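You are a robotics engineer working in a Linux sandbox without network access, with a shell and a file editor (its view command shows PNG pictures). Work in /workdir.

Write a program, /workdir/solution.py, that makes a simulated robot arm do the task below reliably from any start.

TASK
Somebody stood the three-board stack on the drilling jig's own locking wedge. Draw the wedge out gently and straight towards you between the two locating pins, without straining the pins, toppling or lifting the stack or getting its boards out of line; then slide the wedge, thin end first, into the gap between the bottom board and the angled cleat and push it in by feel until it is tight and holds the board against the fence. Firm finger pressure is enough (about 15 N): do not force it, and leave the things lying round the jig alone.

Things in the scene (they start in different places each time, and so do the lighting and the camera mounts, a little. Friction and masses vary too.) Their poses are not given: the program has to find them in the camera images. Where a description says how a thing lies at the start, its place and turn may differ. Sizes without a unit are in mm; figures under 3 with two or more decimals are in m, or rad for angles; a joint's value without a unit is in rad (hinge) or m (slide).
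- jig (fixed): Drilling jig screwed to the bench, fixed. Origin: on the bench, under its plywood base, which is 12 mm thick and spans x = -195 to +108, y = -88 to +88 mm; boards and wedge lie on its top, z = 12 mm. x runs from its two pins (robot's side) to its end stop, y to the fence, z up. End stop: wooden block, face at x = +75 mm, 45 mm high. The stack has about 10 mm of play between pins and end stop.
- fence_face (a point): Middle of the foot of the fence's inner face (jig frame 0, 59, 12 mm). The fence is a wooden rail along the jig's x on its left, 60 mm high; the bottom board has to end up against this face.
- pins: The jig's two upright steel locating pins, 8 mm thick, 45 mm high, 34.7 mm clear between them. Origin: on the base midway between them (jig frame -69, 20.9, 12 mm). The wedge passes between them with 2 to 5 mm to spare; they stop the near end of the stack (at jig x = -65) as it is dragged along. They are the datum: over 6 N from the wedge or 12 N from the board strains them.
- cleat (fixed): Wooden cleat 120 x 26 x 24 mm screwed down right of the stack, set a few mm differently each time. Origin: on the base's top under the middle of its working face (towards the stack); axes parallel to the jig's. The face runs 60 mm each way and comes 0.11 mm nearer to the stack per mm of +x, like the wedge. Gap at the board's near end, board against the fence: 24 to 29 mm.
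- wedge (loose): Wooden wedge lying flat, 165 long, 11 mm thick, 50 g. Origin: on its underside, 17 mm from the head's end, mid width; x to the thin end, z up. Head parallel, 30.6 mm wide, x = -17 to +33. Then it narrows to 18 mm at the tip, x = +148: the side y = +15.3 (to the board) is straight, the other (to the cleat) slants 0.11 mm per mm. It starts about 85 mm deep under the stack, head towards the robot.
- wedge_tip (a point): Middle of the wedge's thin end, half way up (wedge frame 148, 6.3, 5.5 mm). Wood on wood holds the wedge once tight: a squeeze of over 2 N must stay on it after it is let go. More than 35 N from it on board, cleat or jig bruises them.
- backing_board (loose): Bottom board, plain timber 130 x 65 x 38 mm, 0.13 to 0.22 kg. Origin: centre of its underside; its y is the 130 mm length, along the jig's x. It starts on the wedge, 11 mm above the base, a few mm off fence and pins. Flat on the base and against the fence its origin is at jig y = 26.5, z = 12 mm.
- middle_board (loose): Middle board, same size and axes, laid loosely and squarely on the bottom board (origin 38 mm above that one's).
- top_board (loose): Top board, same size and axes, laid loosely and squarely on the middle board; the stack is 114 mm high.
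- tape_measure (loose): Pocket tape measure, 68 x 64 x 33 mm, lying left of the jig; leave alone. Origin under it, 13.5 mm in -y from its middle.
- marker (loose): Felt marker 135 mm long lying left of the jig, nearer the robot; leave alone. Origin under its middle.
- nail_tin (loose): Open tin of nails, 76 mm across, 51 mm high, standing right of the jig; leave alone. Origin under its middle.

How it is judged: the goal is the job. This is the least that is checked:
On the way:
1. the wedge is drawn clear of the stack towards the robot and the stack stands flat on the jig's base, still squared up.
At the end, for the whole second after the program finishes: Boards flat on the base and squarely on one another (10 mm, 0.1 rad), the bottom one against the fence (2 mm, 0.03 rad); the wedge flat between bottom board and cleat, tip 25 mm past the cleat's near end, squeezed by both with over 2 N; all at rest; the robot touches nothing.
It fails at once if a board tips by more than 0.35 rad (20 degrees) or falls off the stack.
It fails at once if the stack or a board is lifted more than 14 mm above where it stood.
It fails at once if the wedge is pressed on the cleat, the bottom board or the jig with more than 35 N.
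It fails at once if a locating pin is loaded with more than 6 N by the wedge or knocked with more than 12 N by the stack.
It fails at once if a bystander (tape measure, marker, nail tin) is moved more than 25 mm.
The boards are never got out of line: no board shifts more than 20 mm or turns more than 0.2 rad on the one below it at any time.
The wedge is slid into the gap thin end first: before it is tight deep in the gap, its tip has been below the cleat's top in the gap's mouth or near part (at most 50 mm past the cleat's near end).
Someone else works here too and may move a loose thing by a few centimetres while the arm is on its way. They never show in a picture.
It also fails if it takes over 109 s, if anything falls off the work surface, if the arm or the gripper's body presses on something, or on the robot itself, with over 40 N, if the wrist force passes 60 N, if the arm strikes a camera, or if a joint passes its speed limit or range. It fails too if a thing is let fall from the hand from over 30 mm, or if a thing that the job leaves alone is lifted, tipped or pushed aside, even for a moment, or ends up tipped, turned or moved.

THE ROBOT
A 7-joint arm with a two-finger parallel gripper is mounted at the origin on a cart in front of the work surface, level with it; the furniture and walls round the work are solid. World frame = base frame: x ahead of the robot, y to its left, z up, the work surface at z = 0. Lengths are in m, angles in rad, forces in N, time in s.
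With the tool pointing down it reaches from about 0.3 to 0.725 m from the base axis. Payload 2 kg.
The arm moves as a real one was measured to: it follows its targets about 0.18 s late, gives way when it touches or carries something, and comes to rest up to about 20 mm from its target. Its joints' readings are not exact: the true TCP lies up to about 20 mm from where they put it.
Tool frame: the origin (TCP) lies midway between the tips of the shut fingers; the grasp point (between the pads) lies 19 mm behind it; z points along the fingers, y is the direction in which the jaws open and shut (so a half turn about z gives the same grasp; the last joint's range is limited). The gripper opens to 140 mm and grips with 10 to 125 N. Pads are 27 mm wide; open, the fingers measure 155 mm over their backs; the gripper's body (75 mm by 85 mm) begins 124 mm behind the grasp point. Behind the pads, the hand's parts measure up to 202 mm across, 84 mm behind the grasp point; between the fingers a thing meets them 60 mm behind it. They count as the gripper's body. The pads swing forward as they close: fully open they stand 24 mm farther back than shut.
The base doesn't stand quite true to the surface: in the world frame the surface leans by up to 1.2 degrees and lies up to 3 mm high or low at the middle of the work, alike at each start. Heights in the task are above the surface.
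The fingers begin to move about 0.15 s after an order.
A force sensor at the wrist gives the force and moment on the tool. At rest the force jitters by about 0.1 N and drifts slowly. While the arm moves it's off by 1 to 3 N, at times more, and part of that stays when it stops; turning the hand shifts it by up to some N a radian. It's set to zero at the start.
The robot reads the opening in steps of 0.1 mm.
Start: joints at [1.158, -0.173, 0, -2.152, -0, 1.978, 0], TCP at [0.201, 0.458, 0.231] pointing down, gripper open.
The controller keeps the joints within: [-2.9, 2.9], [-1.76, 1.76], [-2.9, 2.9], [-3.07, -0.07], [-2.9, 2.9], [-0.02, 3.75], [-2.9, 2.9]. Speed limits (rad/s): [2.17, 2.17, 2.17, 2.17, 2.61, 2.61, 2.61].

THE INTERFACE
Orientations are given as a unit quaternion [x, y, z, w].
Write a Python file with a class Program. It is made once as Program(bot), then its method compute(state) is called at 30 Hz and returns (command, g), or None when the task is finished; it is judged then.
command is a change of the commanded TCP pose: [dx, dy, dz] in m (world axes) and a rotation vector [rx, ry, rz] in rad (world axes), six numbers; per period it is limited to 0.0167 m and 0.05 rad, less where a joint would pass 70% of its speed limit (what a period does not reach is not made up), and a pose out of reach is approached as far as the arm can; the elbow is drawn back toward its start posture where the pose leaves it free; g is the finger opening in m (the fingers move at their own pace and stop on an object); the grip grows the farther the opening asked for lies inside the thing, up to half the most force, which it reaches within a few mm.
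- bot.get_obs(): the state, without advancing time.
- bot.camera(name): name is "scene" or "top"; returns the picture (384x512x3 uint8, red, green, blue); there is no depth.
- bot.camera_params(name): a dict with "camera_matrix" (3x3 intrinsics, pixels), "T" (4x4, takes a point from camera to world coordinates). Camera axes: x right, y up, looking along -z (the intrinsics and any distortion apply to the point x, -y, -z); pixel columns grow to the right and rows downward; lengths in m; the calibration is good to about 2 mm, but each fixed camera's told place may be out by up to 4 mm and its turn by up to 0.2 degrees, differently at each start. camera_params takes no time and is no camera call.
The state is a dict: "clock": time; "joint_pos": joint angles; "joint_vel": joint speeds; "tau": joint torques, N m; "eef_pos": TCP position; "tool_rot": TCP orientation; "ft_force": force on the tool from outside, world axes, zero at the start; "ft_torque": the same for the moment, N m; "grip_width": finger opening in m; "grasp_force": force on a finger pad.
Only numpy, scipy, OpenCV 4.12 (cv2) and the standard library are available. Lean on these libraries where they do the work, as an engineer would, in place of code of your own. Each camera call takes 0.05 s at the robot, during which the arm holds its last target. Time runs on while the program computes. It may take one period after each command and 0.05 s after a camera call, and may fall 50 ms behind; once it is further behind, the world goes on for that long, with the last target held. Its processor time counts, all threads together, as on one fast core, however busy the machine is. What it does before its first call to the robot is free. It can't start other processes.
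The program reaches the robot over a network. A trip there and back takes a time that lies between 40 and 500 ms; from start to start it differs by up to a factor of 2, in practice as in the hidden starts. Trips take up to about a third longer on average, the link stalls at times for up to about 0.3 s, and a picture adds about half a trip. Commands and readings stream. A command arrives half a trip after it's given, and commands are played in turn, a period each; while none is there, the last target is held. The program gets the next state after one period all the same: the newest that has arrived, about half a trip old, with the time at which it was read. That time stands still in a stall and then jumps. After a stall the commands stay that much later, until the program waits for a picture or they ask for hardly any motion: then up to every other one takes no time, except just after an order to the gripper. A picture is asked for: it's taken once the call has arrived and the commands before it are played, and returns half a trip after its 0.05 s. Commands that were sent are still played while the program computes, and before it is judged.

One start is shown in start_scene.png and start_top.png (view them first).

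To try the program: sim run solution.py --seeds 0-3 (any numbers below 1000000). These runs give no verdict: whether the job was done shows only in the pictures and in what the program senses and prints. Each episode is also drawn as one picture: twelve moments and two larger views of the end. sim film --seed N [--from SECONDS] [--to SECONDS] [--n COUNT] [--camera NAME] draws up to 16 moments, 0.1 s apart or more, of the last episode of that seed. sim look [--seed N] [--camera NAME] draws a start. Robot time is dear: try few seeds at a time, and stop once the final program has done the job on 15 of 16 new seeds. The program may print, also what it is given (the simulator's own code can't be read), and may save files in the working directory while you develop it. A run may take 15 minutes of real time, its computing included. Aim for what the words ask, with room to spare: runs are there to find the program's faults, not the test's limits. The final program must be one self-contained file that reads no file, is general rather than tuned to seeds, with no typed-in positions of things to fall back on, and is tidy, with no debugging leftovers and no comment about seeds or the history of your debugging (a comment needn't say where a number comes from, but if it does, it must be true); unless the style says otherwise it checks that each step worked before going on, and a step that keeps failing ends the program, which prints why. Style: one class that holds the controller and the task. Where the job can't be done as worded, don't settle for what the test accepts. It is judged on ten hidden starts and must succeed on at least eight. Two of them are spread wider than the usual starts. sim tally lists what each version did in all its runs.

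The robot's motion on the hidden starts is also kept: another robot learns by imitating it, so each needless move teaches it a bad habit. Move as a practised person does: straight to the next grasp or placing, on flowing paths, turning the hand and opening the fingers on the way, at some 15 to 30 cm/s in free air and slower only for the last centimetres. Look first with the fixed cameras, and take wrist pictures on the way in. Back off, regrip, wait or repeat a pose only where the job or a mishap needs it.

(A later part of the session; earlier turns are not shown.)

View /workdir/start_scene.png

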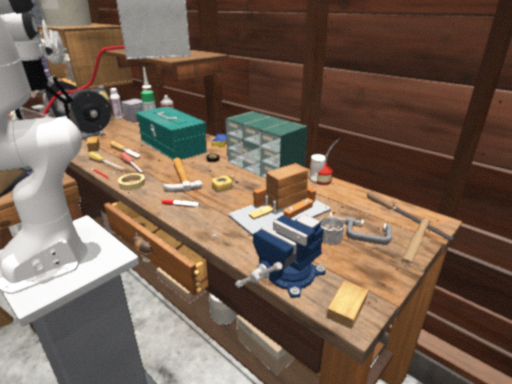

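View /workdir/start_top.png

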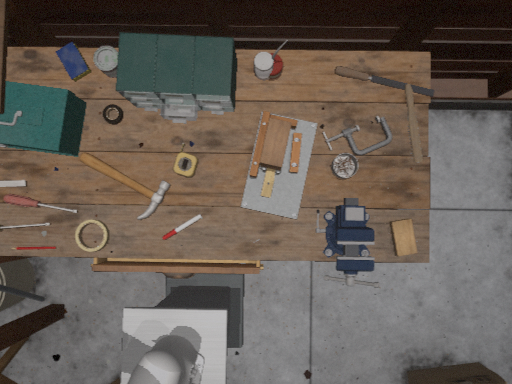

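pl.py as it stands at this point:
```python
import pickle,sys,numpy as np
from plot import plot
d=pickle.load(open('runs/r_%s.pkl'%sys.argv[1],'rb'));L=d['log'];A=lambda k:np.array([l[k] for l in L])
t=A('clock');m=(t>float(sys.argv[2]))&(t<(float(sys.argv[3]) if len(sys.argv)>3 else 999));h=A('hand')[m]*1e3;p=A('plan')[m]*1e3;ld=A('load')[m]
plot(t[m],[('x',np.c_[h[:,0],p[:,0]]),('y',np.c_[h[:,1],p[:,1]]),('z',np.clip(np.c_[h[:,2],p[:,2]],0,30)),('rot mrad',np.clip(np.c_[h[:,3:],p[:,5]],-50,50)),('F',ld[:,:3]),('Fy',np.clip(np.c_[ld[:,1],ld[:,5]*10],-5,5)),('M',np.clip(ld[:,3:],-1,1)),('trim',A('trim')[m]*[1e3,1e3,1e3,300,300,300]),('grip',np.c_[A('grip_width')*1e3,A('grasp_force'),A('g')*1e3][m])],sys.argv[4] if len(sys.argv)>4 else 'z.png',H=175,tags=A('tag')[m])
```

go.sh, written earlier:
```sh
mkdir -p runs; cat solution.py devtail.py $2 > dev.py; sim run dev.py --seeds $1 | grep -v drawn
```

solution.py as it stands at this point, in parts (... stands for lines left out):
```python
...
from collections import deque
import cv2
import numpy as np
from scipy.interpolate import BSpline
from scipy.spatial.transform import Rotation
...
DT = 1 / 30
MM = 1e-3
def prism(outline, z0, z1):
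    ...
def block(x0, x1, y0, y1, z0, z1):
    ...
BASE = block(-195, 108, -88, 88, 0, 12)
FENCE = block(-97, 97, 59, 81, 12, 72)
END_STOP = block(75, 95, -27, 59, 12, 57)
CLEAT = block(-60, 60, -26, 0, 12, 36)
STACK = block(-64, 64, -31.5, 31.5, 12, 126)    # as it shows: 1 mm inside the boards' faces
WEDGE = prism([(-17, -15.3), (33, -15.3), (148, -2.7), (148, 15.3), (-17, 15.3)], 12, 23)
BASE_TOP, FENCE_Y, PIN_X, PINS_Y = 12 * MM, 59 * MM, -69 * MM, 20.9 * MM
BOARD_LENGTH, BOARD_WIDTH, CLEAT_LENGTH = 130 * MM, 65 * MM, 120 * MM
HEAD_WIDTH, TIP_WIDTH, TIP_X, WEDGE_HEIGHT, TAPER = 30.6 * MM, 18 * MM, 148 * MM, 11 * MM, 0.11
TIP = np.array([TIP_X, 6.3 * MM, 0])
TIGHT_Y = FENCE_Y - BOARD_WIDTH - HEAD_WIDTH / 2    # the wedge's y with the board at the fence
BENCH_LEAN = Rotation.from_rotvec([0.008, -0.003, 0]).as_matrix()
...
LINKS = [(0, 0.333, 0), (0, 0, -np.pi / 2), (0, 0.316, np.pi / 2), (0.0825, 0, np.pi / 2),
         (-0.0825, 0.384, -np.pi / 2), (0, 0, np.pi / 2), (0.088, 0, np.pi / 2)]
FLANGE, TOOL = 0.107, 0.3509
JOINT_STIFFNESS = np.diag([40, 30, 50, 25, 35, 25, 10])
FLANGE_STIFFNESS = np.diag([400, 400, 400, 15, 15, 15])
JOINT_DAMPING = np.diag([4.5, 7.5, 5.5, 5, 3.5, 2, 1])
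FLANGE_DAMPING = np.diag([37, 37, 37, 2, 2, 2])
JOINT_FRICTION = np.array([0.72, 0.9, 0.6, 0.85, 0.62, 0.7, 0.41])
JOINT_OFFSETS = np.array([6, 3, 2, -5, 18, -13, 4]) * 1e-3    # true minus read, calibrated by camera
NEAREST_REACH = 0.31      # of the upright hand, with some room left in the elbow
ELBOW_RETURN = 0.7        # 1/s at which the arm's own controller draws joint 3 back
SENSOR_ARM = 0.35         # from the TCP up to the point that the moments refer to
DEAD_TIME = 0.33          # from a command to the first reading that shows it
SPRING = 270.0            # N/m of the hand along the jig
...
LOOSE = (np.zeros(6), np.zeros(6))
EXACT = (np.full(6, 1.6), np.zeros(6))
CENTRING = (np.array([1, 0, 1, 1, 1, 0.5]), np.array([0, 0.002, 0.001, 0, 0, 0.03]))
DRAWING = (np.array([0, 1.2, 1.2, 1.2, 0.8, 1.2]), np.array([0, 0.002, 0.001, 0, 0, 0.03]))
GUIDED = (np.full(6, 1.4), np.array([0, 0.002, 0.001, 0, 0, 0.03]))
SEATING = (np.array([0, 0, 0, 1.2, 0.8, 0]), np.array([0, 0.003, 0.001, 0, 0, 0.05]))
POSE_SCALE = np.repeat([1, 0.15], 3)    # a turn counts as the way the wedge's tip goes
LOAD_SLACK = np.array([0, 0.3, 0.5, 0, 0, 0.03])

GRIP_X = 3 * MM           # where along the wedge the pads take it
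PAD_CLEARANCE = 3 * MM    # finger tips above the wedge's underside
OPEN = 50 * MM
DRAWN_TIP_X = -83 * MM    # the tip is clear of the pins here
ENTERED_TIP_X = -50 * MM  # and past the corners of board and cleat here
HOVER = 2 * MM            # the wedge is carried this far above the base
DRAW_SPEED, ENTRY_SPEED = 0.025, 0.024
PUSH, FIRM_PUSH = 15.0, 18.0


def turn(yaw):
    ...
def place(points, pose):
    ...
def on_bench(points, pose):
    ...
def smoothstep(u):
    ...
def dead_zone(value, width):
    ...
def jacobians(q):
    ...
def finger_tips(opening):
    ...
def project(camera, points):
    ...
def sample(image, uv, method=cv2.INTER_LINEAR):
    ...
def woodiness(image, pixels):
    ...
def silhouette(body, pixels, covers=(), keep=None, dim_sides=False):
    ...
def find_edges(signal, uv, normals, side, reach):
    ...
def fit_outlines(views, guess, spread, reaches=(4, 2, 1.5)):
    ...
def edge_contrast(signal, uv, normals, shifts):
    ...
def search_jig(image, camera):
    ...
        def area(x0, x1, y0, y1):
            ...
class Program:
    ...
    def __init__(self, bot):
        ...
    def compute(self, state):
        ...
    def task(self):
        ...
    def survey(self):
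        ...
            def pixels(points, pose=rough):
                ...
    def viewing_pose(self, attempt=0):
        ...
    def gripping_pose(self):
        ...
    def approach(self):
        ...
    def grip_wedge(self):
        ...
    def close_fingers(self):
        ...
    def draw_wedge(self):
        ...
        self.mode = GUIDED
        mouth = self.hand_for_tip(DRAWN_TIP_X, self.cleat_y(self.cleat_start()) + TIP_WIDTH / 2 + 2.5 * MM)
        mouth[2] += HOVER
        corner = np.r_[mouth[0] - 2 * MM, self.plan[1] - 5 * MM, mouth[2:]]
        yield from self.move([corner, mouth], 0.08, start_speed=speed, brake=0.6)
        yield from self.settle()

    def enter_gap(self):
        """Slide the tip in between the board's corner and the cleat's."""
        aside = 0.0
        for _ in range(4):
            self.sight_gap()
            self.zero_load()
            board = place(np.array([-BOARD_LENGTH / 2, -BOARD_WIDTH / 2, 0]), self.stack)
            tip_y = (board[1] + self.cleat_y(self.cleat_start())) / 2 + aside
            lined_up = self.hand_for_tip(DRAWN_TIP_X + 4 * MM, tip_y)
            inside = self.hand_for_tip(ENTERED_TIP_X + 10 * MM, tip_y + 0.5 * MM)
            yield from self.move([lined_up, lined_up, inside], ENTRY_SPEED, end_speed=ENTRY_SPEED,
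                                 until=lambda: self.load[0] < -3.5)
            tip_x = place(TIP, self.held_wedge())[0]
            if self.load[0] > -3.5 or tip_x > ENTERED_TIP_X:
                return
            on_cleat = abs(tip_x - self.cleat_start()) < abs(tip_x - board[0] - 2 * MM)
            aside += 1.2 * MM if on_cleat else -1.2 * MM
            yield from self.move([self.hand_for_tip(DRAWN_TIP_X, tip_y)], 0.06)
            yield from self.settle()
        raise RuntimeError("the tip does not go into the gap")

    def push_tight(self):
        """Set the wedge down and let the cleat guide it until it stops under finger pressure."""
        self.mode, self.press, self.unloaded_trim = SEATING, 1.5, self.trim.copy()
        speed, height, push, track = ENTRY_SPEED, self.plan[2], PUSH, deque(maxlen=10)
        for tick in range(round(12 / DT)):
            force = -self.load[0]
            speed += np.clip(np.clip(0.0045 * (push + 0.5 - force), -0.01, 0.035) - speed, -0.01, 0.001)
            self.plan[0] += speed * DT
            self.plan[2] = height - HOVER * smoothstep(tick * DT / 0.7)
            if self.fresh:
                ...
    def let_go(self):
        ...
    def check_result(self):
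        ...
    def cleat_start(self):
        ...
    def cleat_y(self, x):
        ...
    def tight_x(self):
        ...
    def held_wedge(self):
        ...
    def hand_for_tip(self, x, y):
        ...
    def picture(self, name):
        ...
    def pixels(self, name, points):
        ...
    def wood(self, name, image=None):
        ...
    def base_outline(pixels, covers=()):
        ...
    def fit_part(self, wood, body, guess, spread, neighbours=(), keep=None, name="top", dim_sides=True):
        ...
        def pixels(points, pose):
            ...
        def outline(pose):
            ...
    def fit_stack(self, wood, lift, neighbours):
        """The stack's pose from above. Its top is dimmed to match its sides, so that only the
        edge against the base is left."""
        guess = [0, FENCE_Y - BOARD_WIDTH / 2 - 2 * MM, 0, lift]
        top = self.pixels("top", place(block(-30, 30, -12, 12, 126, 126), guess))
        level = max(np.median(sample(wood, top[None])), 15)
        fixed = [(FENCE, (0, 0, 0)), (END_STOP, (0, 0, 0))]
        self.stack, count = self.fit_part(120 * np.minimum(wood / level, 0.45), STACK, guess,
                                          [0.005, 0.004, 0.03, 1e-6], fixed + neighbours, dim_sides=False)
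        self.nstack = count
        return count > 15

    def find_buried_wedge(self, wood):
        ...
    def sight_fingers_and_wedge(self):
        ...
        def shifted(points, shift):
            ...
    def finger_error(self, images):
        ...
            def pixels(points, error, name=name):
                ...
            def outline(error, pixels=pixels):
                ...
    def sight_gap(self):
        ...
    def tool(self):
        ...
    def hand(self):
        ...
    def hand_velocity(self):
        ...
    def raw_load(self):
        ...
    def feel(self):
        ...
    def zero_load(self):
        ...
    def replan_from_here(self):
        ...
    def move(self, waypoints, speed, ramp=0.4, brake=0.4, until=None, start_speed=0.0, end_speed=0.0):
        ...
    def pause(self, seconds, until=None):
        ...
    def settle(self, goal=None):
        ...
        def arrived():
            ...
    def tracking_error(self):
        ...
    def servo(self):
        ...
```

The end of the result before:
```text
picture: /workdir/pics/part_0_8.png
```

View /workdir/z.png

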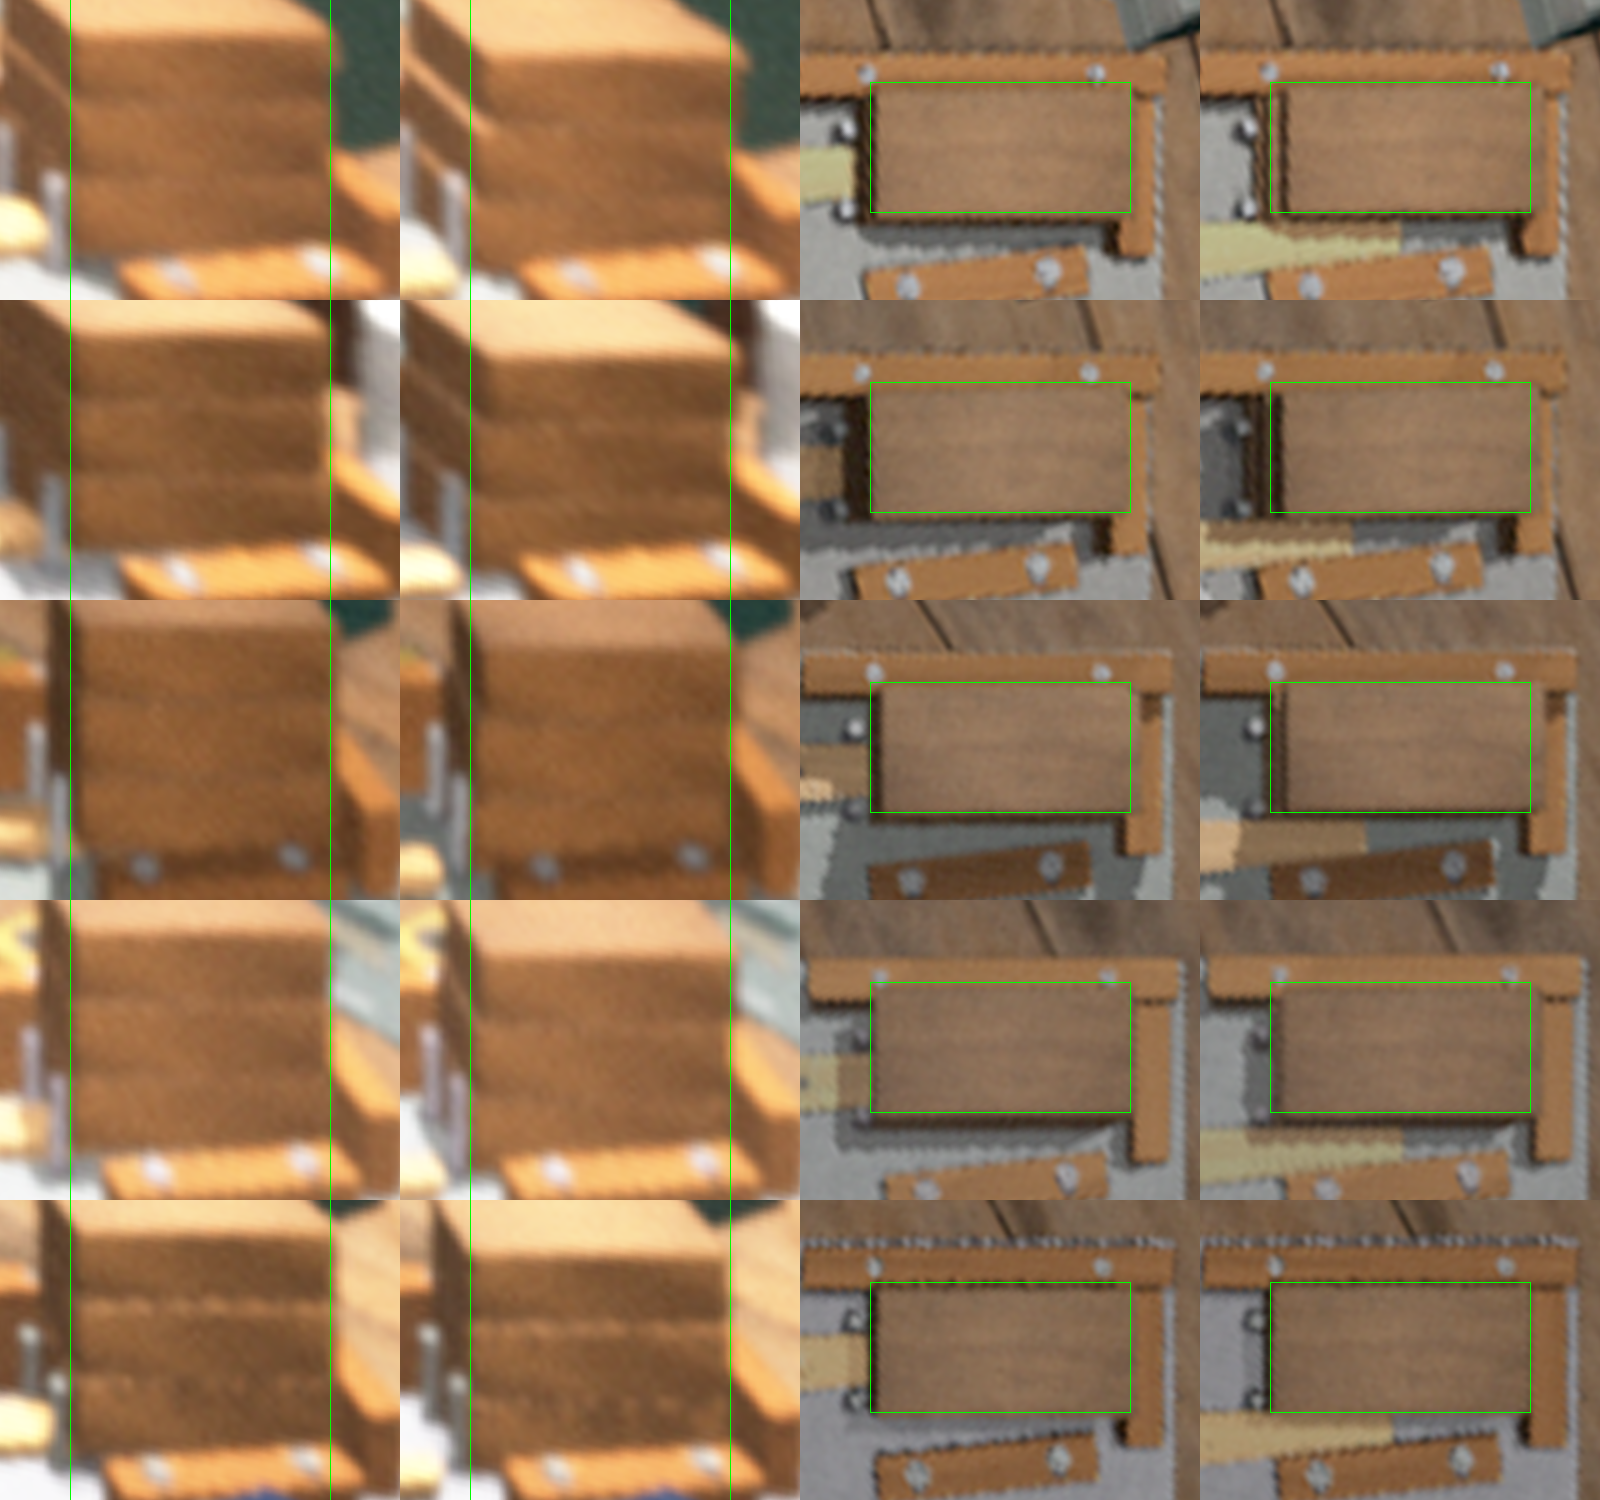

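```bash
cd /workdir; cat > short.py <<'E'
_Q=Program
class Program(_Q):
    def task(s):
        s.survey();yield from s.approach();yield from s.grip_wedge();yield from s.draw_wedge();s.sight_gap()
E
(cat short.py; echo "DRAW_SPEED=.01") > va.py
(cat short.py; cat <<'E'
    def draw_wedge(s):
        s.mode=DRAWING;speed=0;free=s.trim.copy();x0=-.004-TIP_X-s.held[0]
        while s.hand()[0]+.45*s.hand_velocity()[0]>x0:
            speed+=np.clip(.022-speed,-.005,.0015);s.plan[0]-=speed*DT;yield
        a=s.plan[0];b=x0+.008
        for u in smoothstep(np.linspace(0,1,14)):
            s.plan[0]=a+u*(b-a);yield
        yield from s.pause(.5)
        print('eased at tip',(s.hand()[0]+TIP_X+s.held[0])*1e3,s.load)
        yield from _P.draw_wedge(s)
E
) > vb.py
bash go.sh 8-9 va.py | grep -E "seed|held|eased"; bash go.sh 8-9 vb.py| grep -E "seed|held|eased";  python pl.py 4363_2589 7 18 z0.png
```

View /workdir/z0.png

```text
seed 8: ran (21.97 s, 0.12 s of it while the program computed)
    held [-2.8  0.   0. ] -> [-3.4  1.3 -0. ] stack [ 0.9 24.8 10.9  0. ] side [ 7.6 24.8 10.9 -0.4] 46 n 52 49 clearance 5.8
seed 9: ran (21.62 s, 0.22 s of it while the program computed)
    held [-3.3  0.   0. ] -> [-4.3  1.6 -1.8] stack [ 0.4 24.6  6.3  0. ] side [ 8.6 24.6  6.3  1.2] 43 n 46 44 clearance 3.6
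seed 8: ran (19.32 s, 0.12 s of it while the program computed)
    eased at tip -1.7095798429773157 [-3.5 -0.4  3.5 -0.1  0.7 -0. ]
    held [-2.8  0.   0. ] -> [-3.6  1.8  2.5] stack [ 1.  25.3  9.   0. ] side [11.6 25.3  9.  -0.4] 47 n 52 50 clearance 6.4
seed 9: ran (18.47 s, 0.13 s of it while the program computed)
    eased at tip 0.5856230063075729 [-3.5  0.3  3.3  0.1  1.   0.1]
    held [-3.3  0.   0. ] -> [-4.2  1.9  3.5] stack [ 0.1 25.2  6.   0. ] side [ 9.3 25.2  6.   1.4] 43 n 45 44 clearance 4.3
```

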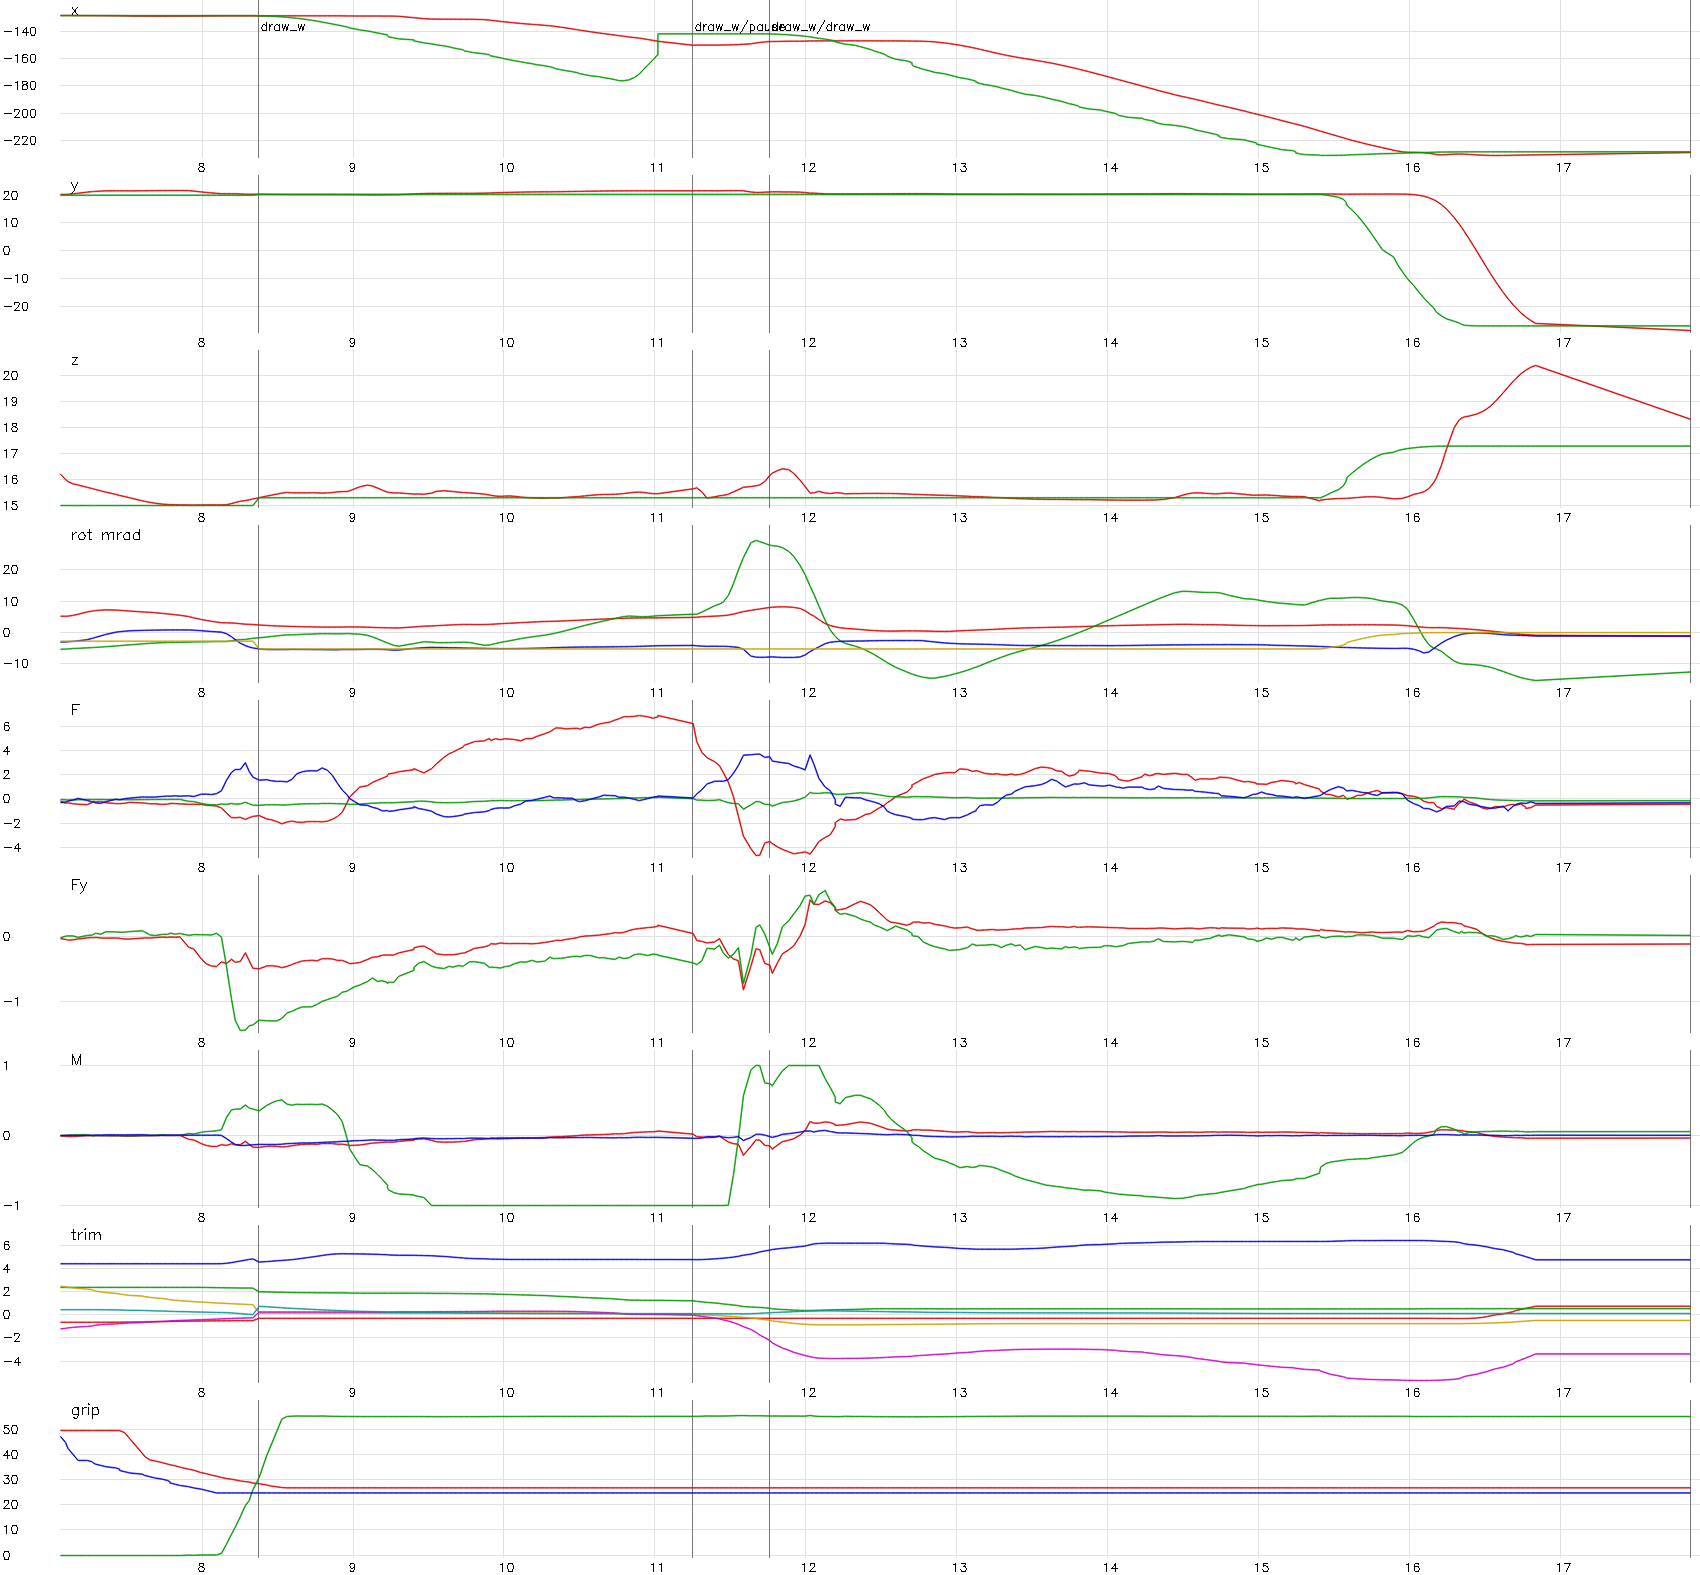

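```bash
cd /workdir; cat > ed6.py <<'E'
exec(open('edlib.py').read())
method('enter_gap','''
    def enter_gap(self):
        """Slide the tip in between the board's corner and the cleat's."""
        def tip_x():
            return place(TIP, self.held_wedge())[0]

        aside = 0.0
        for _ in range(4):
            self.sight_gap()
            self.zero_load()
            board = place(np.array([-BOARD_LENGTH / 2, -BOARD_WIDTH / 2, 0]), self.stack)
            # An upper board may overhang and hide the bottom one, which is close to the fence.
            board[1] = np.clip(board[1], FENCE_Y - BOARD_WIDTH - 3.5 * MM, FENCE_Y - BOARD_WIDTH)
            tip_y = (board[1] + self.cleat_y(self.cleat_start())) / 2 + aside
            lined_up = self.hand_for_tip(DRAWN_TIP_X + 3 * MM, tip_y)
            inside = self.hand_for_tip(ENTERED_TIP_X + 35 * MM, tip_y + 1 * MM)
            yield from self.move([lined_up, lined_up, inside], ENTRY_SPEED, end_speed=ENTRY_SPEED,
                                 until=lambda: self.load[0] < -4 or tip_x() > ENTERED_TIP_X)
            if tip_x() > ENTERED_TIP_X:
                return
            on_cleat = abs(tip_x() - self.cleat_start()) < 2.5 * MM
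            aside += 1.5 * MM if on_cleat else -1.5 * MM
            yield from self.move([self.hand_for_tip(DRAWN_TIP_X, tip_y)], 0.06)
            yield from self.settle()
        raise RuntimeError("the tip does not go into the gap")
''')
rep("ENTERED_TIP_X = -50 * MM","ENTERED_TIP_X = -51 * MM")
rep("guess = [0, FENCE_Y - BOARD_WIDTH / 2 - 2 * MM, 0, lift]","guess = [3 * MM, FENCE_Y - BOARD_WIDTH / 2 - 2 * MM, 0, lift]")
open('solution.py','w').write(s)
E
python ed6.py
cat > vc.py <<'E'
_Q=Program
class Program(_Q):
    n=0;m=0
    def sight_gap(s):
        super().sight_gap();s.n+=1
        print('  t',s.state['clock'])
        s.held[1]+= -.004 if s.jig[0]>.6 else .003
    def sight_fingers_and_wedge(s):
        r=super().sight_fingers_and_wedge();s.m+=1
        if s.m==1 and s.jig[0]<.6: s.wedge[0]-=.04
        return r
E
bash go.sh 7-8 vc.py;  python pl.py 4363_2589 13 99 z0.png;  python pl.py 4637_2551 4 99 z1.png
```

View /workdir/z0.png

View /workdir/z1.png

```text
seed 7: ran (35.28 s, 0.23 s of it while the program computed)
  peaks (forces smoothed over 0.04 s; joint_speed as a share of its limit): {'wrist_N': 14.37, 'joint_speed': 0.31}
  printed:
    fingers True [-0.   1.7  2.3] [13, 24] wedge [-127.9   19.7    7.1] stack [ 4.5 21.8 -0.2 11. ]
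    centred hand [ 3.4  1.6 15.1  2.2 -2.1  2.2]
    fingers True [ 0.7 -1.  -0.6] [17, 24] wedge [-127.8   19.7    8. ] stack [ 4.6 21.8 -1.3 11. ]
    first contact: true-planned y 1.1 hand [ 1.8 -0.9 14.5  2.2  1.8 -1.6]
    held [-1.8  0.   0. ] -> [-3.1  0.8  3. ] stack [ 0.9 22.1 -5.3 -0. ] side [ 1.8 22.1 -5.3  1.6] 39 n 52 53 clearance 2.9
      t 22.3833
    held [-3.1  3.8  3. ] -> [-2.3  0.6  5.1] stack [ 1.  22.2 -4.2 -0. ] side [ 1.7 22.2 -4.2  1.6] 38 n 52 53 clearance 2.9
      t 26.1833
    depth vs expected 1.9, y -19.3 yaw 2.1 load [-14.1   0.6   2.9   2.2  45.9  -0.3]
    The wedge is tight and holds the board against the fence.
    id 4637_2551 jig [ 571.4 -307.6 -511.4   -0.2] cleat [  1.5 -24.4 109.7] stack [ 1.4 23.1  1.9 -0. ] wedge [-141.7  -21.5    1.1]
seed 8: ran (33.52 s, 0.2 s of it while the program computed)
  peaks (forces smoothed over 0.04 s; joint_speed as a share of its limit): {'wrist_N': 8.54, 'joint_speed': 0.31}
  printed:
    fingers True [-1.8 -0.8  3.4] [14, 23] wedge [-130.7   20.2   -2.8] stack [ 2.8 23.9  3.8 11. ]
    first contact: true-planned y 0.5 hand [ 2.8  0.2 15.2  2.4 -1.6 -2.8]
    held [-2.8  0.   0. ] -> [-3.6  1.2 -1.8] stack [ 1.1 24.9 12.1  0. ] side [ 9.4 24.9 12.1 -0.8] 43 n 52 50 clearance 5.8
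      t 15.2417
    held [-3.6 -2.8 -1.8] -> [-2.6  0.7  3.1] stack [ 7.2 24.4 40.4  0. ] side [15.9 24.4 40.4 -0.7] 46 n 51 49 clearance 3.5
      t 19.3417
    held [-2.6 -3.3  3.1] -> [-2.6  0.6  7.5] stack [ 9.3 24.1 48.6  0. ] side [15.4 24.1 48.6 -0.4] 46 n 50 49 clearance 2.6
      t 24.0
    held [-2.6 -3.4  7.5] -> [-2.5  0.6  9.4] stack [ 9.3 24.  49.6  0. ] side [15.6 24.  49.6 -0.4] 46 n 50 49 clearance 2.5
      t 28.4917
    Stopped: the tip does not go into the gap
    id 4363_2589 jig [ 644.5 -232.2 -283.7    2.5] cleat [  1.8 -25.6 109.8] stack [ 9.3 24.  49.6  0. ] wedge [-130.7   20.2   -2.8]
2 run
```

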